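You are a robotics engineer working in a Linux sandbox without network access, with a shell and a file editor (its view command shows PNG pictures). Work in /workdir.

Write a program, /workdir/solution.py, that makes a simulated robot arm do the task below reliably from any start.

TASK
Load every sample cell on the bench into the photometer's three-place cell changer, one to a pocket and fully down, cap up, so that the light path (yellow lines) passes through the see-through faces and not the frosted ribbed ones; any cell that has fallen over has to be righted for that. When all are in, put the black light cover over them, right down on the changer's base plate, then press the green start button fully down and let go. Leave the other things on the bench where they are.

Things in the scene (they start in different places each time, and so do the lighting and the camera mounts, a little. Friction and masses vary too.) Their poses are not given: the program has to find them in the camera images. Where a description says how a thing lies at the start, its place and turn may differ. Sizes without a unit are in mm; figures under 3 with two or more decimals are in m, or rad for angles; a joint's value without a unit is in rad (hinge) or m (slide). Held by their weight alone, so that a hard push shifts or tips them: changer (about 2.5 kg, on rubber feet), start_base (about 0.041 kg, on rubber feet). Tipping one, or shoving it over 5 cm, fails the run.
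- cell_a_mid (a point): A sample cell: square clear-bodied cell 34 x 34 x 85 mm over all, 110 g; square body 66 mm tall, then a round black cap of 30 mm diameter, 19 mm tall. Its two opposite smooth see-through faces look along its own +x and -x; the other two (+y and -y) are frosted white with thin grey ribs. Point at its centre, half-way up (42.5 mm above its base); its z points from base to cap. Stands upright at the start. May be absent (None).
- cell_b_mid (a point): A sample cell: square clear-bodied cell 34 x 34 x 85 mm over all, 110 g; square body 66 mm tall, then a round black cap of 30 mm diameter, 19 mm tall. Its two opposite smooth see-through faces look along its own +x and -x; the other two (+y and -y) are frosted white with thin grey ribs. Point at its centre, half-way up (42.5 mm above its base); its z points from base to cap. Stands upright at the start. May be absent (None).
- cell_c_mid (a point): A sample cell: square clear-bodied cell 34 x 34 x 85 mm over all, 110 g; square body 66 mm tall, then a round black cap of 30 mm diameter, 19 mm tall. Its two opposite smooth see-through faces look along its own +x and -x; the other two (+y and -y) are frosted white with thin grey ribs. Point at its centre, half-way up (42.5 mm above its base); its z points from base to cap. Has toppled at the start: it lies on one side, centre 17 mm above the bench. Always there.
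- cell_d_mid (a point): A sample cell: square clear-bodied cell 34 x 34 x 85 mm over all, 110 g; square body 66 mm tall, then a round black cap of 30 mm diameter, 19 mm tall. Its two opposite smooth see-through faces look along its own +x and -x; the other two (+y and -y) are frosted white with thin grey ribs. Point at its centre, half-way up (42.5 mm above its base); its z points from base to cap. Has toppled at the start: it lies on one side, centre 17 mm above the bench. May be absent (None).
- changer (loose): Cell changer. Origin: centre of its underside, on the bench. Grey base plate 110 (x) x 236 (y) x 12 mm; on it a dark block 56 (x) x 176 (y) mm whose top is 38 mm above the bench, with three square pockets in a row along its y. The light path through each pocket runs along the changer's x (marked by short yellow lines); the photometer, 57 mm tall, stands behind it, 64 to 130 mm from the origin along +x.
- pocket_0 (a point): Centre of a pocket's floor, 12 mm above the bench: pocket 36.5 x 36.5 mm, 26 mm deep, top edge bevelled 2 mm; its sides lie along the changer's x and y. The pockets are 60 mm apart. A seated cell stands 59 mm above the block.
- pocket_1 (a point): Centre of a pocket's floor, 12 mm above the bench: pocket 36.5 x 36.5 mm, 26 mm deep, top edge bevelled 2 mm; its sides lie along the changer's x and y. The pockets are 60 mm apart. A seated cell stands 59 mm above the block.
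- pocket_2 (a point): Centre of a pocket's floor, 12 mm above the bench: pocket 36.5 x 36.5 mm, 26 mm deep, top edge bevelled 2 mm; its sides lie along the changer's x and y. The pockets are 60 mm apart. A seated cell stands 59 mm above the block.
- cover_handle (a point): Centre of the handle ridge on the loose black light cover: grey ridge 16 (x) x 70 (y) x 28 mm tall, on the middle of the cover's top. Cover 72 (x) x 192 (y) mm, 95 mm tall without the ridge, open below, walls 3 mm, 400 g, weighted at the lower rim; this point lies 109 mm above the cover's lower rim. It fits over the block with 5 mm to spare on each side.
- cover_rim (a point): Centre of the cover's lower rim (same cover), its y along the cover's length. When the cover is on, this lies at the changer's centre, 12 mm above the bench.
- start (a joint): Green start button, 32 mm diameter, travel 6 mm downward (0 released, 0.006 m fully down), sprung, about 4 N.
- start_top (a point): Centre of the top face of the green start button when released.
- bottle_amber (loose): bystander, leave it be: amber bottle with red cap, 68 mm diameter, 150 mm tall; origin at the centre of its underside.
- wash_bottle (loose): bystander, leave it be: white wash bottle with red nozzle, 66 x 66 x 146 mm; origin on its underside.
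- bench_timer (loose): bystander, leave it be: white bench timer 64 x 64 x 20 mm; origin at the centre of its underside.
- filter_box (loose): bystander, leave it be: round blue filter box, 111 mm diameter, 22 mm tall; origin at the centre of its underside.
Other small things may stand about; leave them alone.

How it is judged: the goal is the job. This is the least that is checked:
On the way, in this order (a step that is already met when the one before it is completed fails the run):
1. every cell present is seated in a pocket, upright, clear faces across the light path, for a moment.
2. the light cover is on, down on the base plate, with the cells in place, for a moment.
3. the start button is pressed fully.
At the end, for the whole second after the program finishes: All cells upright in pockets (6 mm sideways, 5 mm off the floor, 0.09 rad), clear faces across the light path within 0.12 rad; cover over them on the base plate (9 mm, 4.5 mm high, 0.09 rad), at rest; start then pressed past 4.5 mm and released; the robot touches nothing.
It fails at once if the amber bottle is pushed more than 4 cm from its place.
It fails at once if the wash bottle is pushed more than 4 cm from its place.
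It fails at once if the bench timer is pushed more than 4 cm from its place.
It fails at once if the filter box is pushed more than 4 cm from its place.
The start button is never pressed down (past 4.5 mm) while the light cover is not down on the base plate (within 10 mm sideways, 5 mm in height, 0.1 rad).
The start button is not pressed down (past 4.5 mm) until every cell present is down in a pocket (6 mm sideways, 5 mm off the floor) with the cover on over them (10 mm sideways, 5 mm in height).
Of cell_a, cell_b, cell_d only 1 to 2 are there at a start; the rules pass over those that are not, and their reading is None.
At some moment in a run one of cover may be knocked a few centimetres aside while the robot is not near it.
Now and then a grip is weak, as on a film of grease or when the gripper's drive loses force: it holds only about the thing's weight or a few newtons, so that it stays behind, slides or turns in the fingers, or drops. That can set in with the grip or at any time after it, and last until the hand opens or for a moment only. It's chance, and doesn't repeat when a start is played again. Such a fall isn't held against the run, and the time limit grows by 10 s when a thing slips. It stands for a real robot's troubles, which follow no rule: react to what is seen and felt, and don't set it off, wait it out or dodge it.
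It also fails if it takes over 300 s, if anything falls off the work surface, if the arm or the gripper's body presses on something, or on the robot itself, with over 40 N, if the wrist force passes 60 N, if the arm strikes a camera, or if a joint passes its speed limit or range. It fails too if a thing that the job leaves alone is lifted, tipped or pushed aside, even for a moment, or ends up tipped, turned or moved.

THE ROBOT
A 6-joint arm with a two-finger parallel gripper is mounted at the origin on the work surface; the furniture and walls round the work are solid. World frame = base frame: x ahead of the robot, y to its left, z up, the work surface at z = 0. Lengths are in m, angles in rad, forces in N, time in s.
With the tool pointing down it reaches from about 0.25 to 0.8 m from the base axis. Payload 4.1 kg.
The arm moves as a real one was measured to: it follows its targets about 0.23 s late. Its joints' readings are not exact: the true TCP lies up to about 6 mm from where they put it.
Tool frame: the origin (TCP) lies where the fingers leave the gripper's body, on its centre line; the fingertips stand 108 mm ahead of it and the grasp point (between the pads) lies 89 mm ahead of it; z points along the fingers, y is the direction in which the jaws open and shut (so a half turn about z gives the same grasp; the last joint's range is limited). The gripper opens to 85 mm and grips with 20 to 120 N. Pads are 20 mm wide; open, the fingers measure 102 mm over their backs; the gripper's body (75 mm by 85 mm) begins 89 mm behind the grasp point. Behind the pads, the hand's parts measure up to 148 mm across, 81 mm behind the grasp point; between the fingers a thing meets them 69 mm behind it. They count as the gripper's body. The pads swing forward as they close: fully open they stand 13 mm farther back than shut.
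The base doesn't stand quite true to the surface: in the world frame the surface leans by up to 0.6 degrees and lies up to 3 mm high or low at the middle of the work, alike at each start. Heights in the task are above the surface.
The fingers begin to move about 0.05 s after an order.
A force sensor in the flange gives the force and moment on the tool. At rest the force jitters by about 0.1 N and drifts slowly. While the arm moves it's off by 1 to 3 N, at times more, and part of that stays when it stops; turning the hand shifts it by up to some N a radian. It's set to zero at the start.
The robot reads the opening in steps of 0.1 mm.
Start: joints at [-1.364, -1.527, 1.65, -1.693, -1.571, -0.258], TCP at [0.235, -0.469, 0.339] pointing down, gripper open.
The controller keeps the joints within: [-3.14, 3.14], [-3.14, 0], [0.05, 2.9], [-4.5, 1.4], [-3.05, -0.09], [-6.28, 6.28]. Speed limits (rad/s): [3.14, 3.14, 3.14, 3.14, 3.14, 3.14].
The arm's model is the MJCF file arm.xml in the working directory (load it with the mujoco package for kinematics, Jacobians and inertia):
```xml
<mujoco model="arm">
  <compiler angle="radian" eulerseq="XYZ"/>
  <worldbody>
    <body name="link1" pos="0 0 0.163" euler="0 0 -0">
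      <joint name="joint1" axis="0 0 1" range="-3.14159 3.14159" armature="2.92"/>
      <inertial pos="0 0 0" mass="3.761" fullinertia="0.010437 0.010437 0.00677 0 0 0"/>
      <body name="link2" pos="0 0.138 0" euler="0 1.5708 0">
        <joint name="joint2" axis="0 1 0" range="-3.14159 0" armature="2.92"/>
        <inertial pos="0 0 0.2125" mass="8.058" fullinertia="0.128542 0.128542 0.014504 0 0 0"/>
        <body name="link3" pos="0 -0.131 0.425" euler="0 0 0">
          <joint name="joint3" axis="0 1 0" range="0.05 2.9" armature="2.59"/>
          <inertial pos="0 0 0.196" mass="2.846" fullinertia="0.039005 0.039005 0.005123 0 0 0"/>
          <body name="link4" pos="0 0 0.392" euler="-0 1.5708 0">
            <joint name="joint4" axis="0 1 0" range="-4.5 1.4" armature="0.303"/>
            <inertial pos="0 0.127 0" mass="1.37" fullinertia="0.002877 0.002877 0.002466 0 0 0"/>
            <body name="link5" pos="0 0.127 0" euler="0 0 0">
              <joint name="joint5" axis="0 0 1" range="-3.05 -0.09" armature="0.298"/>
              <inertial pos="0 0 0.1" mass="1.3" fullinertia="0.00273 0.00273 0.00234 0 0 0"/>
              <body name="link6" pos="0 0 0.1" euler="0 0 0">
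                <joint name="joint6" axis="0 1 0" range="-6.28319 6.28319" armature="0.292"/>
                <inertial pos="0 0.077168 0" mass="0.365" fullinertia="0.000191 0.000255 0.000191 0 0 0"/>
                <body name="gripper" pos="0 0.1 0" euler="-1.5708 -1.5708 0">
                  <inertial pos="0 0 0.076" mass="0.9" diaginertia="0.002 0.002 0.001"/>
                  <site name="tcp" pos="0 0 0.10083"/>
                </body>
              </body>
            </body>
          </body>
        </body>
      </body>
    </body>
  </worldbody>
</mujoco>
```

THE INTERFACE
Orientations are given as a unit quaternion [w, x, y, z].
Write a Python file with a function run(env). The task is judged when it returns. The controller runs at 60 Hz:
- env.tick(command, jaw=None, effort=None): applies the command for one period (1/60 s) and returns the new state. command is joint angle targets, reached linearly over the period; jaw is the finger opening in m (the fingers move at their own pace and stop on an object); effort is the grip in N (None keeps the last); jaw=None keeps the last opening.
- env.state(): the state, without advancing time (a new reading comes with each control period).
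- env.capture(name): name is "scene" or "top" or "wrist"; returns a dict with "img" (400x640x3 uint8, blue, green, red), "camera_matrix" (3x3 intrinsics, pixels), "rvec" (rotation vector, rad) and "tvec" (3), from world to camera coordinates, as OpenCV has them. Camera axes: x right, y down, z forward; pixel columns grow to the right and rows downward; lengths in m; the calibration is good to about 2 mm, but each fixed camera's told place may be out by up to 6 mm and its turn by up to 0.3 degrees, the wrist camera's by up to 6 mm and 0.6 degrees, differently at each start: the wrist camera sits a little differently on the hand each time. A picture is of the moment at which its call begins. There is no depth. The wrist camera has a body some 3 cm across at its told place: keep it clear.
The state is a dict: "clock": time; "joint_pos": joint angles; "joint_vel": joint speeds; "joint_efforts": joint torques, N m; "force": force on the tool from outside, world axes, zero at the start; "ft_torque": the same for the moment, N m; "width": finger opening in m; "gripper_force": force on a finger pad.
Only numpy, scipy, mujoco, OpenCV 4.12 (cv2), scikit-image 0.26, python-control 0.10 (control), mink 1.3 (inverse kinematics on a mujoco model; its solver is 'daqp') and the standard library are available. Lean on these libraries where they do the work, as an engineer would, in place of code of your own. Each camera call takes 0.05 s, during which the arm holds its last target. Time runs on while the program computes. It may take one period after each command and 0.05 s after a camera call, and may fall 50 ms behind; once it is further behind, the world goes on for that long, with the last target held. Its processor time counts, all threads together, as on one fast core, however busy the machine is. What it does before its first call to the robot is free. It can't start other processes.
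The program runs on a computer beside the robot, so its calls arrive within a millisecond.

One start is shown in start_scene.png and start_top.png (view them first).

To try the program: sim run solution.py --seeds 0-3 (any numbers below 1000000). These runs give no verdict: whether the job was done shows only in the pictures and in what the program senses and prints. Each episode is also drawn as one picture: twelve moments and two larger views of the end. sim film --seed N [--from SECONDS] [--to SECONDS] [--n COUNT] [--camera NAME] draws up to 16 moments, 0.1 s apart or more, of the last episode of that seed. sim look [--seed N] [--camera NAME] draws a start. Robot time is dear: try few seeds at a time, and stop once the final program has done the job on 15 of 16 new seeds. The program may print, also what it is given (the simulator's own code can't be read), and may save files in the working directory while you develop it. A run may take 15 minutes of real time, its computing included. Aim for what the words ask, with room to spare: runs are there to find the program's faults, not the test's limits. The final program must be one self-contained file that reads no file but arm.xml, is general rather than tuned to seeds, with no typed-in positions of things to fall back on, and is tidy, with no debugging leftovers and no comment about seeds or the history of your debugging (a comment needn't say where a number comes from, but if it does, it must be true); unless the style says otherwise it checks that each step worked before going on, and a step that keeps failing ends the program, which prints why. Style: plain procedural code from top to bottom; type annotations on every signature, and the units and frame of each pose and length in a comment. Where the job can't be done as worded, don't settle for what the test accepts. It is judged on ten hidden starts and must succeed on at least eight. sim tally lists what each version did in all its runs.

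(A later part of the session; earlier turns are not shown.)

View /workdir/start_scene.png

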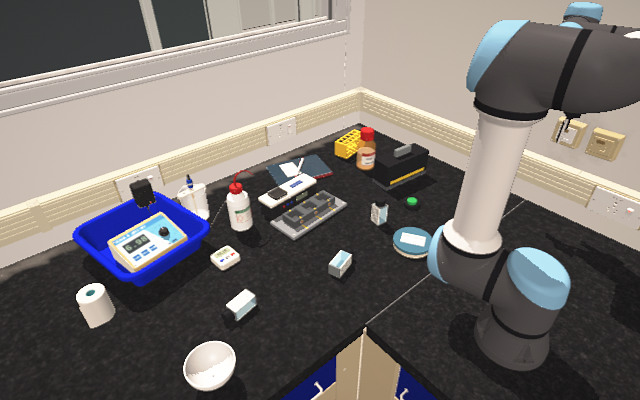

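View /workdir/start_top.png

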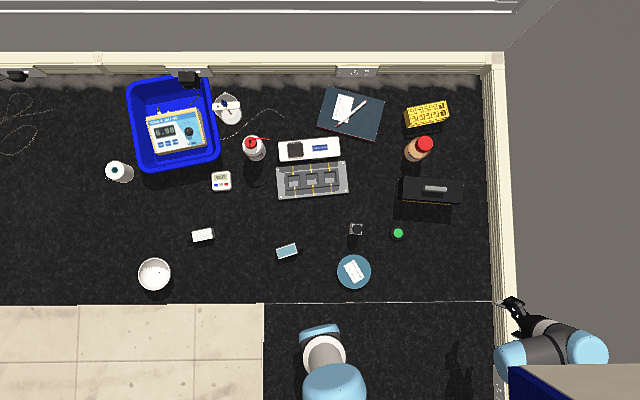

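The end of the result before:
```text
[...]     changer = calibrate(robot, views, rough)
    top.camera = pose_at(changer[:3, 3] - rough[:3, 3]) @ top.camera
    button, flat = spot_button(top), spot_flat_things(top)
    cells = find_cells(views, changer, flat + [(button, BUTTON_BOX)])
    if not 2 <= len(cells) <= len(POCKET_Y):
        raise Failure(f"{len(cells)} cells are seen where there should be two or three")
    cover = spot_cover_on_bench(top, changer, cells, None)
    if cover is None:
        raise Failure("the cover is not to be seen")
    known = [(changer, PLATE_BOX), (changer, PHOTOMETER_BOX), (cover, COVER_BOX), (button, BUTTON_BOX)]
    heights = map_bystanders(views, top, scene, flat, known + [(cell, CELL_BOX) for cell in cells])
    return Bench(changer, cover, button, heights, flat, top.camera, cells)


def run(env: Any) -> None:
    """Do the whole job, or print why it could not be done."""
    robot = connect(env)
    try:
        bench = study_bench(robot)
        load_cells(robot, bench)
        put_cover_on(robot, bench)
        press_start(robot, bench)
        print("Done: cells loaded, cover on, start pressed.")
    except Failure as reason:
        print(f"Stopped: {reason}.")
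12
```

```bash
cd /workdir; sed -n 305,680p solution.py
```

```bash
cd /workdir; sed -n 680,1040p solution.py
```

```text
    """The far rim of the cell's dark cap, against what lies below it."""
    out = circle(1.0)
    edges = np.hstack([out * CAP_RADIUS + (0, 0, CELL_TALL), np.cross((0, 0, 1), out), -out])
    return {"light": edges[out @ eye < CAP_RADIUS]}


def cover_outline(eye: Array) -> dict[str, Array]:
    """The top edges of the cover's handle, which are rounded and so show a little below its top."""
    return {"light": box_outline(HANDLE_BOX - (0, 0, 0.0025), eye, 0.002, top_only=True)}


def button_outline(eye: Array) -> dict[str, Array]:
    """The rim of the button's top, where its side doesn't show."""
    out = circle(1.0)
    edges = np.hstack([out * BUTTON_RADIUS, np.cross((0, 0, 1), out), out])
    return {"green": edges[out @ eye < BUTTON_RADIUS + 0.02]}


def match_edges(view: View, pose: Array, outline: Outline, reach: float) -> tuple[Array, int]:
    """Seek each edge point of a thing at this pose up to reach (pixels) across its edge.

    Returns a row of place (m, thing's frame), found pixel and edge normal for each one found, and how many were sought.
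    """
    camera = np.linalg.inv(pose) @ view.camera
    steps = np.arange(-reach - 2, reach + 2.1, 0.5)
    rows, sought = [np.zeros((0, 7))], 0
    for colour, edges in outline(camera[:3, 3]).items():
        if not len(edges):
            continue
        pixels = project(view.matrix, camera, edges[:, :3])
        along, falling = (project(view.matrix, camera, edges[:, :3] + 1e-3 * edges[:, k:k + 3]) - pixels for k in (3, 6))
        normals = along[:, ::-1] * (1, -1) / np.linalg.norm(along, axis=1, keepdims=True)
        normals *= np.sign(np.sum(normals * falling, axis=1, keepdims=True))
        lines = pixels[:, None] + normals[:, None] * steps[:, None]
        in_sight = sample(view.clear.astype(np.float32), lines).min(axis=1) > 0.99
        levels = ndimage.gaussian_filter1d(sample(channel(view, colour), lines), 1.0, axis=1)
        fall = np.maximum(-np.gradient(levels, axis=1), 0)
        best = 4 + np.argmax((fall / (levels + 20))[:, 4:-4], axis=1)
        weights = fall ** 2 * (np.abs(np.arange(len(steps)) - best[:, None]) <= 4)
        shift = weights @ steps / (weights.sum(axis=1) + 1e-9)
        found = in_sight & (weights.max(axis=1) > 2.5 ** 2)
        rows.append(np.hstack([edges[:, :3], pixels + normals * shift[:, None], normals])[found])
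        sought += int(in_sight.sum())
    return np.vstack(rows), sought


def edge_errors(view: View, camera: Array, pose: Array, matches: Array) -> Array:
    """How far (pixels) the matched edges lie outside those of a thing at this pose."""
    pixels = project(view.matrix, camera, apply(pose, matches[:, :3]))
    return np.sum((matches[:, 3:5] - pixels) * matches[:, 5:], axis=1)


def nudged(pose: Array, change: Array) -> Array:
    """The pose shifted (m) and turned about its origin (rad), along the parent frame's axes."""
    moved = pose_at(turn=change[3:6]) @ pose
    moved[:3, 3] = pose[:3, 3] + change[:3]
    return moved


def fit_outline(views: list[View], start: Array, outline: Outline, doubt: Any, reaches: Any) -> tuple[Array, float]:
    """Refine a pose on the views' edges; doubt is how far each of its six world coordinates may be out (m, rad).

    Returns the pose and the share of edge points that agree with it.
    """
    scale = np.r_[doubt, 0.4]  # the last unknown is the spread of light edges by blur, in pixels
    change, agreed = np.zeros(7), 0.0
    for reach in reaches:
        matched = [match_edges(view, nudged(start, change * scale), outline, reach) for view in views]

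        def errors(trial: Array) -> Array:
            pose = nudged(start, trial * scale)
            edges = [edge_errors(view, view.camera, pose, rows) for view, (rows, _) in zip(views, matched)]
            return np.r_[np.concatenate(edges) - trial[6] * scale[6], 2 * trial]

        # Edges that are far out count for little, but the doubts always count in full.
        weights = np.ones(len(errors(change)))
        for _ in range(3):
            weights[:-7] = 1 / np.hypot(1, errors(change)[:-7] / (0.3 * reach))
            change = least_squares(lambda trial: weights * errors(trial), change, method="lm", max_nfev=24).x
        agreed = np.sum(np.abs(errors(change)[:-7]) < 1.0) / max(20, sum(sought for _, sought in matched))
    return nudged(start, change * scale), float(agreed)


# ---------------------------------------------------------------- moving

class Failure(Exception):
    """A step that could not be done; its message says why."""


class Setback(Failure):
    """A step that went wrong in a way that a fresh look and another try may put right."""


def hand_now(robot: Robot) -> Array:
    """Pose of the hand, from the joint readings."""
    return forward(np.array(robot.env.state()["joint_pos"]) + robot.offsets)


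def hold(robot: Robot, seconds: float) -> list[dict]:
    """Keep the last target for a while and return the states read meanwhile."""
    return [robot.env.tick(robot.target) for _ in range(round(seconds * RATE))]


def settle(robot: Robot, tolerance: float = 4e-4) -> None:
    """Wait until the joints have caught up with their targets to within tolerance (rad)."""
    for _ in range(RATE):
        if np.abs(robot.env.tick(robot.target)["joint_pos"] - robot.target).max() < tolerance:
            return


def steady_force(robot: Robot) -> Array:
    """The force on the tool (N, world axes), averaged over a moment at rest."""
    return np.mean([state["force"] for state in hold(robot, 0.1)], axis=0)


def set_jaws(robot: Robot, opening: float, effort: float | None = None) -> float:
    """Move the fingers to an opening (m) or against a thing, and return the opening they stop at (m)."""
    widths = []
    while len(widths) < 2 * RATE and (len(widths) < 15 or np.ptp(widths[-8:]) > 2e-4):
        widths.append(robot.env.tick(robot.target, opening, effort)["width"])
    return widths[-1]


def path_between(start: Array, start_yaw: float, goal: Array) -> tuple[list[Array], float]:
    """Closely spaced hand poses along a straight line, and the yaw (rad, through whole turns) they end at."""
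    lean, (yaw, goal_lean) = yaw_and_lean(start)[1], yaw_and_lean(goal)
    turn = wrapped(yaw - start_yaw)
    if abs(start_yaw + turn) > 1.4 * np.pi:
        turn -= np.sign(turn) * 2 * np.pi
    shift = goal[:3, 3] - start[:3, 3]
    count = 3 + int(max(np.linalg.norm(shift) / 0.02, abs(turn) / 0.15, np.linalg.norm(goal_lean - lean) / 0.08))
    return [hand_pose(start[:3, 3] + share * shift, start_yaw + share * turn, lean + share * (goal_lean - lean))
            for share in np.linspace(0, 1, count)], start_yaw + turn


def joint_path(robot: Robot, goal: Array) -> tuple[CubicSpline, float]:
    """Joint commands (rad) against the share of a straight move to the goal pose, and the move's length (m)."""
    joints = [robot.target + robot.offsets]
    poses, yaw = path_between(forward(joints[0]), robot.yaw, goal)
    for pose in poses[1:]:
        joints.append(inverse(pose, joints[-1]))
        if joints[-1] is None:
            raise Failure(f"the arm can't reach {np.round(pose[:3, 3], 3)}")
    robot.yaw = yaw
    length = float(np.linalg.norm(goal[:3, 3] - poses[0][:3, 3]))
    return CubicSpline(np.linspace(0, 1, len(joints)), np.array(joints) - robot.offsets), length


def move(robot: Robot, goal: Array, speed: float = 0.55, wait: bool = True) -> None:
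    """Take the hand straight to the goal pose, at no more than speed (m/s)."""
    path, length = joint_path(robot, goal)
    sweep = np.abs(path(np.linspace(0, 1, 20), 1)).max(axis=0)  # rad per whole move
    seconds = max(0.25, np.pi / 2 * length / speed, np.sqrt(length / speed), *(np.pi / 2 * sweep / JOINT_SPEEDS),
                  0.7 * np.sqrt(sweep.max()))
    for phase in np.linspace(0, np.pi, int(seconds * RATE) + 1)[1:]:
        robot.target = path((1 - np.cos(phase)) / 2)
        robot.env.tick(robot.target)
    if wait:
        settle(robot)


def feel(robot: Robot, goal: Array, speed: float, limit: float) -> bool:
    """Creep to the goal pose at speed (m/s); stop and return True if the force changes by over limit (N)."""
    path, length = joint_path(robot, goal)
    resting = steady_force(robot)
    ticks = max(1, int(length / speed * RATE))
    for tick in range(1, ticks + RATE // 2):
        robot.target = path(min(1.0, tick / ticks))
        state = robot.env.tick(robot.target)
        if np.linalg.norm(state["force"] - resting) > limit:
            robot.target = np.array(state["joint_pos"])
            hold(robot, 0.3)
            return True
    return False


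def travel(robot: Robot, goal: Array) -> None:
    """Take the empty hand to the goal pose, crossing the bench above everything on it."""
    start = forward(robot.target + robot.offsets)
    if start[2, 3] < CRUISE_HEIGHT - 0.002:
        move(robot, raised(start, CRUISE_HEIGHT - start[2, 3]), wait=False)
    if goal[2, 3] < CRUISE_HEIGHT - 0.002:
        move(robot, raised(goal, CRUISE_HEIGHT - goal[2, 3]), wait=False)
    move(robot, goal)


def look(robot: Robot, point: Array, distance: float, yaw: float, lean: Any = (0, 0, 0)) -> View:
    """Take a wrist picture with the point (m, world) at a distance (m) from the camera along the hand's z."""
    hand = hand_pose(point, yaw, lean)
    travel(robot, hand @ pose_at(-robot.mount[:3, 3] - (0, 0, distance)))
    return capture(robot)


# ---------------------------------------------------------------- finding things from the top camera

def top_map(view: View, colour: str, height: float) -> Array:
    """The bench in front of the robot, from above, for things whose top is at height (m)."""
    return seen_from_above(view, channel(view, colour), height)


def correlate(picture: Array, pattern: Array, window: Array) -> Array:
    """Normalised correlation of the pattern at each place in the picture, within the window (1 inside, 0 outside)."""
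    weights = window / window.sum()
    pattern = pattern - np.sum(pattern * weights)
    mean, square, product = (cv2.matchTemplate(values, kernel, cv2.TM_CCORR) for values, kernel in
                             ((picture, weights), (picture ** 2, weights), (picture, pattern * weights)))
    # The added variance keeps featureless stretches from matching.
    return product / np.sqrt((np.abs(square - mean ** 2) + 16) * np.sum(pattern ** 2 * weights))


def match_pattern(layers: list[tuple[Array, list]], window: Array, yaws: Array, allowed: Array) -> tuple[Array, float]:
    """Best place and turn on the bench for a pattern; returns the pose and the mean correlation.

    Each layer is a top map and the (outline points, value) patches expected in it, on a dark ground, within the
    box window; all in m in the thing's frame. The top map allowed is 1 where the thing may lie and 0 elsewhere.
    """
    half = int(np.hypot(*corners(window)[:, :2].T).max() / MAP_STEP) + 1

    def draw(patches: list, turn: Array) -> Array:
        fine = np.zeros((3 * (2 * half + 1),) * 2, np.float32)
        for points, value in patches:
            paint(fine, 3 * (apply(turn, points)[:, 1::-1] / MAP_STEP + half) + 1, value)
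        return cv2.blur(fine, (5, 5))[1::3, 1::3]

    j, i, wide, tall = cv2.boundingRect(allowed.astype(np.uint8))
    crops = [(np.pad(picture, half)[i:i + tall + 2 * half, j:j + wide + 2 * half], patches) for picture, patches in layers]
    best = (-1.0, np.eye(4))
    for yaw in yaws:
        turn = pose_at(turn=(0, 0, yaw))
        inside = draw([(corners(window), 1.0)], turn)
        score = np.mean([correlate(picture, draw(patches, turn), inside) for picture, patches in crops], axis=0)
        score *= allowed[i:i + tall, j:j + wide]
        if score.max() > best[0]:
            place = MAP_LOW + MAP_STEP * (np.array(np.unravel_index(score.argmax(), score.shape)) + (i, j))
            best = (float(score.max()), pose_at((*place, 0)) @ turn)
    return best[1], best[0]


def spot_changer(top: View) -> Array:
    """Rough pose of the changer."""
    pockets = [CELL_BOX + (0, y, 0) for y in POCKET_Y]
    lines = [np.array([[end * 0.02, y - 0.002, 0], [end * 0.055, y + 0.002, 0]]) for y in POCKET_Y for end in (-1, 1)]
    light = [(PLATE_BOX, 1.0), (BLOCK_BOX, 0.4), (PHOTOMETER_BOX, 1.0)] + [(box, 1.0) for box in pockets]
    layers = [(top_map(top, "light", PLATE_TOP), [(corners(box), value) for box, value in light]),
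              (top_map(top, "yellow", PLATE_TOP), [(corners(box), 1.0) for box in lines])]
    window = np.array([[-0.075, -0.135, 0], [0.135, 0.135, 0]])  # m, changer frame
    pose, score = match_pattern(layers, window, np.radians(np.arange(-90, 90, 4)), np.ones(MAP_SHAPE))
    if score < 0.3:
        raise Failure("the changer is not to be seen")
    return fit_outline([top], pose, changer_outline, (0.01, 0.01, 1e-3, 1e-3, 1e-3, 0.05), (3, 2))[0]


# ---------------------------------------------------------------- calibration

def calibrate(robot: Robot, views: list[View], changer: Array) -> Array:
    """Solve for the camera's mount and the joint offsets from wrist views of the changer; returns its pose."""
    # The unknowns: changer pose (6), mount (6), offsets of joints 2 to 5, spread of light edges.
    # The changer is too narrow to show its lean about y, which is therefore held near level.
    scale = np.repeat([0.01, 0.01, 0.0007, 0.02, 0.004, 0.007, 0.003, 0.4], [3, 1, 1, 1, 3, 3, 4, 1])
    matched = []
    for view in views:
        pose, agreed = fit_outline([view], changer, changer_outline, (0.015, 0.015, 0.005, 0.01, 0.01, 0.03), (14, 7, 3, 2))
        if agreed > 0.6:
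            matched.append((view, match_edges(view, pose, changer_outline, 2)[0]))
    if len(matched) < 4:
        raise Failure("too few wrist pictures show the changer clearly enough to calibrate the camera")

    def unpack(trial: Array) -> tuple[Array, Array, Array, float]:
        change = trial * scale
        return nudged(changer, change[:6]), nudged(robot.mount, change[6:12]), np.r_[0, change[12:16], 0], change[16]

    def errors(trial: Array) -> Array:
        pose, mount, offsets, spread = unpack(trial)
        edges = [edge_errors(view, forward(view.joints + offsets) @ mount, pose, rows) for view, rows in matched]
        return np.r_[np.concatenate(edges) - spread, 2 * trial]

    result = least_squares(errors, np.zeros(len(scale)), loss="soft_l1", f_scale=0.7)
    changer, robot.mount, robot.offsets, _ = unpack(result.x)
    for view in views:
        view.camera = forward(view.joints + robot.offsets) @ robot.mount
    return changer


def calibration_views(robot: Robot, changer: Array) -> list[View]:
    """Wrist pictures of the changer with the hand turned and leaning in different ways."""
    quarter = np.pi / 2
    stances = ((-quarter, (0, 0, 0), 0.45), (0, (0.45, 0, 0), 0.42), (0, (0, 0, 0), 0.39), (2 * quarter, (0, -0.45, 0), 0.42),
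               (2 * quarter, (0, 0, 0), 0.39), (quarter, (-0.4, 0, 0), 0.45))
    return [look(robot, changer[:3, 3], distance, heading(changer) + yaw, lean) for yaw, lean, distance in stances]


def survey_views(robot: Robot, shift: float = 0.0) -> list[View]:
    """Wrist pictures that between them cover the reachable bench; shift (m) moves them all ahead and to the right."""
    spots = [(0.66, 0.38), (0.42, 0.42), (0.42, 0.14), (0.42, -0.14), (0.66, -0.14), (0.6, 0.12)]  # m, world x and y
    return [look(robot, np.array([x + shift, y - shift, 0]), 0.52, 0.0) for x, y in spots]


def connect(env: Any) -> Robot:
    """The robot as it stands, with the wrist camera where it is told to be."""
    joints = np.array(env.state()["joint_pos"])
    hand = forward(joints)
    return Robot(env, joints, np.linalg.inv(hand) @ told_camera(env.capture("wrist")), yaw=yaw_and_lean(hand)[0])


# ---------------------------------------------------------------- mapping the bench

def standing_out(view: View) -> Array:
    """How surely (0 to 1) each pixel shows something lighter than the dark bench."""
    light = cv2.GaussianBlur(view.image.max(axis=2), (0, 0), 0.6)
    bench = float(np.percentile(light[view.clear][::7], 20))
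    glare = cv2.morphologyEx(cv2.blur(light, (5, 5)), cv2.MORPH_OPEN, np.ones((81, 81), np.uint8))
    return np.clip((light - np.clip(glare, bench, bench + 40) - 14) / 26, 0, 1)


def solid_shares(views: list[View], heights: Any, swell: int) -> list[Array]:
    """For each height (m), a top map of the share of views that show something there; 1 where none can see.

    What each view shows is first swollen by swell pixels.
    """
    layers = []
    for view in views:
        solid = cv2.morphologyEx(standing_out(view), cv2.MORPH_CLOSE, np.ones((7, 7), np.uint8))
        solid = cv2.dilate(solid, np.ones((2 * swell + 1,) * 2, np.uint8))
        layers.append(np.dstack([solid * view.clear, view.clear]).astype(np.float32))
    sums = [sum(seen_from_above(view, layer, height) for view, layer in zip(views, layers)) for height in heights]
    return [(total[..., 0] + 1e-3) / (total[..., 1] + 1e-3) for total in sums]


def stamp(heights: Array, pose: Array, box: Array, margin: float = 0.0, value: float | None = None) -> None:
    """Enter a box at this pose, widened by margin (m), in a height map; or set the map under it to value (m)."""
    points = apply(pose, corners(box + [[-margin], [margin]]))
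    under = np.zeros(MAP_SHAPE, np.uint8)
    paint(under, (points[:, :2] - MAP_LOW)[:, ::-1] / MAP_STEP, 1)
    top = apply(pose, corners(box))[:, 2].max()
    heights[under > 0] = np.maximum(heights[under > 0], top) if value is None else value


def map_bystanders(views: list[View], top: View, scene: View, flat: list, known: list) -> Array:
    """Height map (m, world z) of the things to keep clear of, without the known (pose, box) ones.

    A thing is taken to be as tall as the pictures allow, except for the flat (pose, box) ones,
    and the bottles, told by their red caps, are tall.
    """
    levels = np.arange(0.035, TALLEST + 0.01, 0.015)
    standing = solid_shares(views + [top], [0.015], 0)[0] > 0.7
    standing = cv2.morphologyEx(standing.astype(np.uint8), cv2.MORPH_OPEN, np.ones((4, 4), np.uint8)) > 0
    heights = np.where(standing, 0.025, BARE).astype(np.float32)
    for level, above, aslant in zip(levels, solid_shares(views + [top], levels - 0.007, 0), solid_shares([scene], levels - 0.007, 2)):
        heights[standing & (above > 0.8) & (aslant > 0.5)] = level
    for pose, box in flat:
        capped = heights.copy()
        stamp(capped, pose, box, 0.008, 0.025)
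        heights = np.minimum(heights, capped)
    for pose, box in known:
        stamp(heights, pose, box, 0.012, BARE)
    labels, count = ndimage.label(top_map(top, "red", TALLEST - 0.01) > 50)
    for label in range(1, count + 1):
        red = labels == label
        if red.sum() * MAP_STEP ** 2 > 4e-4:
            cap = ndimage.binary_opening(red, iterations=2)
            heights[ndimage.binary_dilation(red) | (ndimage.distance_transform_edt(~cap) * MAP_STEP < 0.018) & cap.any()] = TALLEST
    return heights


def obstacles(bench: Bench, with_cover: bool = True) -> Array:
    """Height maps (m) of everything on the bench, swollen by each of the MARGINS in turn."""
    heights = bench.heights.copy()
    for box in (PLATE_BOX, BLOCK_BOX, PHOTOMETER_BOX):
        stamp(heights, bench.changer, box)
    for cell in bench.cells + [seat(bench, pocket) for pocket in bench.filled]:
        stamp(heights, cell, CELL_BOX)
    stamp(heights, bench.button, BUTTON_BOX)
    if with_cover:
        stamp(heights, bench.cover, COVER_BOX)
        stamp(heights, bench.cover, HANDLE_BOX)
    discs = [cv2.getStructuringElement(cv2.MORPH_ELLIPSE, (2 * round(margin / MAP_STEP) + 1,) * 2) for margin in MARGINS]
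```

```text
    discs = [cv2.getStructuringElement(cv2.MORPH_ELLIPSE, (2 * round(margin / MAP_STEP) + 1,) * 2) for margin in MARGINS]
    return np.array([cv2.dilate(heights, disc) + margin for disc, margin in zip(discs, MARGINS)])


def skin(boxes: Any) -> Array:
    """Points (m, the boxes' frame) all over the boxes' faces."""
    points = []
    for low, high in boxes:
        grid = np.array(list(itertools.product(*(np.linspace(a, b, 2 + int((b - a) / 0.014)) for a, b in zip(low, high)))))
        points.append(grid[((grid == low) | (grid == high)).any(axis=1)])
    return np.vstack(points)


def clearance(maps: Array, points: Array) -> float:
    """The largest of the MARGINS (m) by which the points (m, world) clear the obstacles; negative if they don't."""
    index = np.clip(np.round((points[:, :2] - MAP_LOW) / MAP_STEP).astype(int), 0, np.array(MAP_SHAPE) - 1)
    passed = (maps[:, index[:, 0], index[:, 1]] < points[:, 2]).all(axis=1)
    return MARGINS[passed.sum() - 1] if passed[0] else -1.0


def seat(bench: Bench, pocket: int) -> Array:
    """Pose of a cell that is seated in this pocket."""
    return bench.changer @ pose_at((0, POCKET_Y[pocket], PLATE_TOP))


# ---------------------------------------------------------------- finding the cover and the button

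def spot_cover(views: list[View], height: float, allowed: Array) -> tuple[Array, float]:
    """Rough pose of the cover by its light handle, given its rim's height (m), and the match's correlation."""
    layers = [(top_map(view, "light", height + HANDLE_TOP), [(corners(HANDLE_BOX), 1.0)]) for view in views]
    pose, score = match_pattern(layers, COVER_BOX * (0.7, 0.65, 1), np.radians(np.arange(-90, 90, 6)), allowed)
    return raised(pose, height), score


def spot_cover_on_bench(top: View, changer: Array, cells: list[Array], near: Array | None) -> Array | None:
    """Rough pose of the cover if the top view shows it on the bench, close to the pose near if one is given."""
    allowed = np.full(MAP_SHAPE, near is None, np.float32)
    if near is not None:
        stamp(allowed, near, HANDLE_BOX, 0.08, 1)
    for pose, box in [(changer, PLATE_BOX), (changer, PHOTOMETER_BOX)] + [(cell, CELL_BOX) for cell in cells]:
        stamp(allowed, pose, box, 0.025, 0)
    pose, score = spot_cover([top], 0.0, allowed)
    return pose if score > (0.6 if near is None else 0.78) else None


def spot_flat_things(top: View) -> list[tuple[Array, Array]]:
    """The (pose, box) of the filter box and of the timer, where the top view shows them."""
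    things = []
    for colour, ceiling, points in (("blue", 40, circle(FILTER_BOX_RADIUS)), ("light", 150, corners(TIMER_BOX))):
        layer = (np.minimum(top_map(top, colour, 0.021), ceiling), [(points, 1.0)])
        box = np.array([points.min(axis=0), points.max(axis=0)])
        pose, score = match_pattern([layer], box + [[-0.015], [0.015]], np.radians(np.arange(0, 90, 10)), np.ones(MAP_SHAPE))
        print(colour, round(score, 2), pose[:2,3])
        if score > 0.55:
            things.append((pose, box))
    return things


def spot_button(top: View) -> Array:
    """Rough pose of the green button."""
    height = -BUTTON_BOX[0, 2]
    green = cv2.blur(top_map(top, "green", height), (9, 9))
    if green.max() < 25:
        raise Failure("the start button is not to be seen")
    return pose_at((*(MAP_LOW + MAP_STEP * np.array(np.unravel_index(green.argmax(), MAP_SHAPE))), height))


# ---------------------------------------------------------------- finding cells

def lying_pose() -> Array:
    """Pose of a cell lying with its x up, relative to the spot on the bench under its body's centre."""
    return pose_at((CELL_BODY / 2, 0, CELL_HALF), (0, -np.pi / 2, 0))


def middle_of(cell: Array) -> Array:
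    """Centre (m, world) of the cell's body."""
    return apply(cell, (0, 0, CELL_BODY / 2))


def is_upright(cell: Array) -> bool:
    """Whether the cell stands on its base."""
    return cell[2, 2] > 0.9


def cell_probes(eye: Array) -> tuple[Array, Array]:
    """Points (m, cell frame) at which to test a picture for a cell seen from eye, and their weights.

    A point has two weights: one for standing out from the bench and one for the see-through faces' blue.
    """
    across, along = (grid.ravel() for grid in np.meshgrid((-0.011, 0, 0.011), np.linspace(0.006, 0.060, 5)))
    faces, weights = [np.zeros((0, 3))], [np.zeros((0, 2))]
    for axis in (0, 1):
        if abs(eye[axis]) > CELL_HALF:
            face = np.c_[across, across, along]
            face[:, axis] = np.sign(eye[axis]) * CELL_HALF
            facing = (abs(eye[axis]) - CELL_HALF) / np.linalg.norm(eye)
            faces.append(face)
            weights.append(np.tile((facing, facing * (0.5 - axis)), (len(face), 1)))
    rim = cell_outline(eye)["light"][::2]
    faces.append(rim[:, :3] + 0.15 * ((0, 0, CELL_BODY / 2) - rim[:, :3]))
    weights.append(np.tile((0.3, 0), (len(rim), 1)))
    faces, weights = np.vstack(faces), np.vstack(weights)
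    weights /= weights[:, 0].sum() + 1e-9
    around = box_outline(BODY_BOX + [[-0.004], [0.004]], eye, 0.008, underside=True)[:, :3]
    cap = np.array([(x, y, z) for x in (-0.006, 0.006) for y in (-0.006, 0.006) for z in (0.075, 0.082)])
    return (np.vstack([faces, around, cap]),
            np.vstack([weights, np.tile((-1 / len(around), 0), (len(around), 1)), np.tile((-0.3 / len(cap), 0), (len(cap), 1))]))


def cell_signs(view: View) -> Array:
    """Per pixel: how surely it stands out from the bench (0 to 1), and whether it is blue (1) or white (-1)."""
    solid = standing_out(view) * view.clear
    blue, red = (cv2.GaussianBlur(view.image[..., k], (0, 0), 0.8) for k in (0, 2))
    return np.dstack([solid, solid * np.clip(((blue - red) / (blue + red + 1) - 0.04) / 0.05, -1, 1)]).astype(np.float32)


def shows(view: View, point: Array, radius: float) -> bool:
    """Whether everything within radius (m) of the point (m, world) is in the view's clear part."""
    pixels = project(view.matrix, view.camera, point + np.vstack([np.eye(3), -np.eye(3)]) * radius)
    return bool(sample(view.clear.astype(np.float32), pixels[None]).min() > 0.99)


def search_cell(views: list[View], signs: list[Array], place: Array, reach: float) -> tuple[Array, float]:
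    """The standing or lying cell within reach (m) of a place on the bench (m, world) that best suits the views.

    Returns its pose and its score, which is about 1 for a perfect match.
    """
    steps = np.arange(-reach, reach + 1e-4, 0.003)
    shifts = np.array(list(itertools.product(steps, steps, (0,))))
    rests = [(np.eye(4), np.pi), (lying_pose(), 2 * np.pi), (lying_pose() @ pose_at(turn=(0, 0, np.pi / 2)), 2 * np.pi)]
    middle = place + (0, 0, 0.025)
    slides = [project(view.matrix, view.camera, middle + shifts) - project(view.matrix, view.camera, middle) for view in views]
    best = (-np.inf, np.eye(4))
    for rest, span in rests:
        for yaw in np.arange(0, span, np.pi / 15):
            pose, scores = pose_at(place, (0, 0, yaw)) @ rest, 0.0
            for view, sign, slide in zip(views, signs, slides):
                camera = np.linalg.inv(pose) @ view.camera
                points, weights = cell_probes(camera[:3, 3])
                found = sample(sign, project(view.matrix, camera, points) + slide[:, None])
                scores = scores + found.reshape(len(shifts), -1) @ weights.ravel() / len(views)
            if scores.max() > best[0]:
                best = (float(scores.max()), pose_at(shifts[scores.argmax()]) @ pose)
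    return best[1], best[0]


def fit_cell(views: list[View], rough: Array) -> tuple[Array, float]:
    """A cell's pose refined on its outline, and the share of the outline that agrees; it may lean on something."""
    level = fit_outline(views, rough, cell_outline, (0.004, 0.004, 0.002, 0.005, 0.005, 0.1), (5, 3, 2))
    if not 0.3 < level[1] < 0.75:
        return level
    leaning = fit_outline(views, rough, cell_outline, (0.006, 0.006, 0.008, 0.2, 0.2, 0.1), (8, 5, 3, 2))
    return leaning if leaning[1] > max(0.7, level[1] + 0.1) else level


def find_cells(views: list[View], changer: Array, others: list[tuple[Array, Array]]) -> list[Array]:
    """Poses of the cells that the views show loose on the bench, standing ones first; others are (pose, box) to skip."""
    solid = solid_shares(views, [CELL_HALF], 0)[0]
    for pose, box in others + [(changer, PLATE_BOX), (changer, PHOTOMETER_BOX)]:
        stamp(solid, pose, box, 0.003, 0)
    blobs = cv2.GaussianBlur(solid, (0, 0), 0.012 / MAP_STEP) - cv2.GaussianBlur(solid, (0, 0), 0.035 / MAP_STEP)
    signs, cells = [cell_signs(view) for view in views], []
    for index in np.argwhere((blobs == ndimage.maximum_filter(blobs, 13)) & (blobs > 0.2)):
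        place = np.r_[MAP_LOW + MAP_STEP * index, changer[2, 3]]
        seeing = [k for k, view in enumerate(views) if shows(view, place + (0, 0, 0.03), 0.035)][-4:]
        if len(seeing) < 2 or not REACH[0] < np.hypot(*place[:2]) < REACH[1]:
            continue
        rough, score = search_cell([views[k] for k in seeing], [signs[k] for k in seeing], place, 0.018)
        cell, agreed = fit_cell([views[k] for k in seeing], rough)
        if score + agreed > CELL_MATCH and all(np.linalg.norm(middle_of(cell) - middle_of(other)) > 0.025 for other in cells):
            cells.append(cell)
    return sorted(cells, key=lambda cell: -cell[2, 2])


# ---------------------------------------------------------------- planning

def arm_is_clear(robot: Robot, maps: Array, hand: Array) -> bool:
    """Whether the arm can take this hand pose with its wrist clear of its own base and of the obstacles."""
    joints = inverse(hand, inverse(hand_pose((*hand[:2, 3], CRUISE_HEIGHT), yaw_and_lean(hand)[0]), robot.target)
                     if np.hypot(*hand[:2, 3]) < REACH[1] else robot.target)
    if joints is None or not 0.35 < joints[2] < 2.5 or not -2.85 < joints[4] < -0.3:
        return False
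    housing = np.vstack([circle(0.065, 16), circle(0.045, 12) - (0, 0, 0.047), [(0, 0, -0.065)]])
    points = np.vstack([housing + KINEMATICS.data.body(name).xpos for name in ("link4", "link5", "link6")])
    return points[:, 2].min() > 0.03 and clearance(maps, points) > 0


def lean_of(hand: Array) -> float:
    """How far (rad) the hand's z is from straight down."""
    return float(np.arccos(np.clip(-hand[2, 2], -1, 1)))


def turn_to(robot: Robot, hand: Array) -> float:
    """How far (rad) the hand must turn about the vertical to take this pose."""
    return abs(path_between(hand, robot.yaw, hand)[1] - robot.yaw)


def cell_grip(side: int, slant: float, flipped: bool) -> Array:
    """Pose of the hand in the cell frame, the jaws on two opposite faces.

    The hand leans by slant (rad) from the cell's z towards the face that is side quarter turns from the cell's x.
    """
    place = (0, 0, 0.056) if slant == 0 else (0.009, 0, 0.043)
    return pose_at(turn=(0, 0, side * np.pi / 2)) @ hand_pose(place, np.pi * flipped, (0, slant, 0))


def cell_load(grip: Array, opening: float) -> Load:
    """A cell to be held with this grip (cell frame), the jaws coming in at this opening (m)."""
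    return Load(grip, CELL_BOX, CELL_BOX, opening, 2 * CELL_HALF, 45.0)


def rank_grips(robot: Robot, maps: Array, cell: Array, grips: list[Array]) -> list[Load]:
    """The ways in which these grips (cell frame) can take the cell: roomy and evenly leaning ones first."""
    ranked = []
    for opening in (0.060, 0.046):
        points = skin(hand_boxes(opening))
        for grip in grips:
            hand = cell @ grip
            if lean_of(hand) > 1.0:
                continue
            room = min(clearance(maps, apply(hand @ pose_at((0, 0, -back)), points)) for back in (0, APPROACH))
            if room >= 0 and arm_is_clear(robot, maps, hand):
                awkward = 0.01 * abs(lean_of(hand) - lean_of(grip)) + 0.001 * turn_to(robot, hand)
                ranked.append((awkward - min(room, 0.012) - 0.3 * opening, cell_load(grip, opening)))
    return [load for _, load in sorted(ranked, key=lambda entry: entry[0])]


def free_place(robot: Robot, bench: Bench, maps: Array, cell: Array, grip: Array, rest: Array, regrip: Array) -> Array | None:
    """A pose near the cell in which to set it down with grip and take it again with regrip, if there is one.

    The grips are in the cell frame; rest is the cell's pose relative to its spot on the bench.
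    """
    points = np.vstack([apply(held, skin(hand_boxes(0.060))) for held in (grip, regrip)])
    ground = np.vstack([circle(radius, 24) for radius in (0.015, 0.03)])
    towards = 0.25 * bench.changer[:2, 3] + 0.75 * middle_of(cell)[:2]
    spots = [np.r_[towards + offset, bench.changer[2, 3]] for offset in itertools.product(np.arange(-0.3, 0.31, 0.03), repeat=2)]
    spots = [spot for spot in spots if 0.40 < np.hypot(*spot[:2]) < 0.68 and spot[1] > RIGHT_LIMIT + 0.25
             and clearance(maps, ground + spot) == MARGINS[-1]]
    unturned = yaw_and_lean(cell @ grip)[0] - yaw_and_lean(rest @ grip)[0]
    options = sorted(itertools.product(spots, np.radians(np.arange(-180, 180, 30))),
                     key=lambda option: np.linalg.norm(option[0][:2] - towards) + 0.06 * abs(option[1]))
    for spot, turn in options[:600]:
        place = pose_at(spot, (0, 0, unturned + turn)) @ rest
        if clearance(maps, apply(place, points)) >= 0.012 and all(arm_is_clear(robot, maps, place @ held) for held in (grip, regrip)):
            return place
    return None


def plan_shift(robot: Robot, bench: Bench, maps: Array, cell: Array) -> tuple[Load, Array] | None:
    """A way to hold the cell and a pose to set it down in: upright if there is room for that, else lying in the open."""
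    slants = (0,) if is_upright(cell) else np.radians((36, 45, 58, 68))
    grips = [cell_grip(*choice) for choice in itertools.product(range(4), slants, (False, True))]
    for load in rank_grips(robot, maps, cell, grips):
        place = free_place(robot, bench, maps, cell, load.grip, np.eye(4), cell_grip(1, 0, False))
        if place is not None:
            return load, place
    for side in range(4):
        grips = [cell_grip(side, *choice) for choice in itertools.product(np.radians((45, 90, 115)), (False, True))]
        rest = lying_pose() @ pose_at(turn=(0, 0, -side * np.pi / 2))
        for load in rank_grips(robot, maps, cell, grips):
            place = free_place(robot, bench, maps, cell, load.grip, rest, cell_grip(side, np.pi / 4, False))
            if place is not None:
                return load, place
    return None


def carry(robot: Robot, maps: Array, load: Load, goal: Array) -> None:
    """Take the hand and its load to above the goal hand pose, no higher than the obstacles ask."""
    start = forward(robot.target + robot.offsets)
    held, hand = apply(np.linalg.inv(load.grip), skin([load.box])), skin(hand_boxes(load.width))
    for height in np.arange(max(start[2, 3], goal[2, 3]), 0.34, 0.015):
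        first, last = raised(start, height - start[2, 3]), raised(goal, height - goal[2, 3])
        if all(clearance(maps, np.vstack([apply(pose, hand), apply(raised(pose, -SLIDE), held)])) >= 0.012
               for pose in path_between(first, robot.yaw, last)[0]):
            break
    if height > start[2, 3] + 0.001:
        move(robot, first, wait=False)
    move(robot, last, 0.3, wait=False)


# ---------------------------------------------------------------- gripping

def is_held(robot: Robot, load: Load) -> bool:
    """Whether the fingers stand as far apart as the load is wide, less what the pads give under the grip."""
    state = robot.env.state()
    return -7e-5 * load.effort - 5e-4 < state["width"] - load.width < 0.002


def has_shifted(robot: Robot, load: Load, before: View, after: View) -> bool:
    """Whether the load has moved in the fingers between two wrist pictures."""
    mask = np.zeros(before.clear.shape, np.uint8)
    paint(mask, project(before.matrix, load.grip @ robot.mount, corners(load.marking)), 1)
    x, y, width, height = cv2.boundingRect(mask)
    pattern, search = (np.sqrt(channel(view, "light"))[:, x:x + width] for view in (before, after))
    scores = cv2.matchTemplate(search, pattern[y:y + height], cv2.TM_CCOEFF_NORMED, mask=mask[y:y + height, x:x + width])
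    rows = np.arange(max(0, y - 25), min(len(scores), y + 26))
    return abs(rows[scores[rows, 0].argmax()] - y) > 2


def lower(robot: Robot, goal: Array) -> float:
    """Lower the hand from above the goal pose until its load meets support; returns its height (m) over the goal."""
    if not feel(robot, raised(goal, 0.005), 0.024, 7.0):
        feel(robot, raised(goal, -0.006), 0.008, 5.0)
    gap = hand_now(robot)[2, 3] - goal[2, 3]
    return gap


def pick_up(robot: Robot, load: Load, pose: Array) -> None:
    """Grip the thing at this pose and lift it; if the hold proves poor, set it down again."""
    hand = pose @ load.grip
    robot.env.tick(robot.target, load.opening, load.effort)
    travel(robot, hand @ pose_at((0, 0, -APPROACH)))
    if feel(robot, hand, 0.035, 8.0) and np.linalg.norm((hand_now(robot) - hand)[:3, 3]) > 0.008:
        raise Setback("the fingers met something on the way in")
    set_jaws(robot, 0.0)
    if not is_held(robot, load):
        raise Setback("the fingers didn't close on it squarely")
    before = capture(robot)
    move(robot, raised(hand, LIFT), 0.15)
    state = robot.env.state()
    if state["width"] < load.width / 2:
        raise Setback("it slipped out of the fingers as it was lifted")
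    if not is_held(robot, load) or state["gripper_force"] < 0.6 * load.effort or has_shifted(robot, load, before, capture(robot)):
        lower(robot, hand)
        raise Setback("the grip was weak or it slid in the fingers")


def bring_over(robot: Robot, maps: Array, load: Load, place: Array, hover: float) -> None:
    """Carry the load to hover (m) over this pose of it, and make sure that it has come along."""
    goal = raised(place @ load.grip, hover)
    carry(robot, maps, load, goal)
    move(robot, goal, 0.15)
    if robot.env.state()["width"] < load.width / 2:
        raise Setback("it fell out of the fingers on the way")


def let_go(robot: Robot, opening: float) -> None:
    """Open the jaws to opening (m) and draw the hand back along its fingers."""
    set_jaws(robot, opening)
    move(robot, forward(robot.target + robot.offsets) @ pose_at((0, 0, -APPROACH)), wait=False)


def fit_into_changer(robot: Robot, maps: Array, load: Load, origin: Array, place: Array, depth: float) -> None:
    """Lower the load through depth (m) of close fit to the pose place; if it won't go, take it back to the pose origin."""
    bring_over(robot, maps, load, place, depth + SLIDE + 0.004)
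    if is_held(robot, load) and lower(robot, place @ load.grip) < SLIDE:
        let_go(robot, 0.050)
        return
    move(robot, raised(place @ load.grip, depth + SLIDE + 0.02), 0.1)
    bring_over(robot, maps, load, origin, LIFT)
    lower(robot, origin @ load.grip)
    raise Setback("it would not go down into its place")


def withdraw(robot: Robot) -> None:
    """Free the hand after a setback and take it up."""
    let_go(robot, max(0.050, robot.env.state()["width"]))
    hand = forward(robot.target + robot.offsets)
    move(robot, raised(hand, max(0.0, CRUISE_HEIGHT - hand[2, 3])), wait=False)
```

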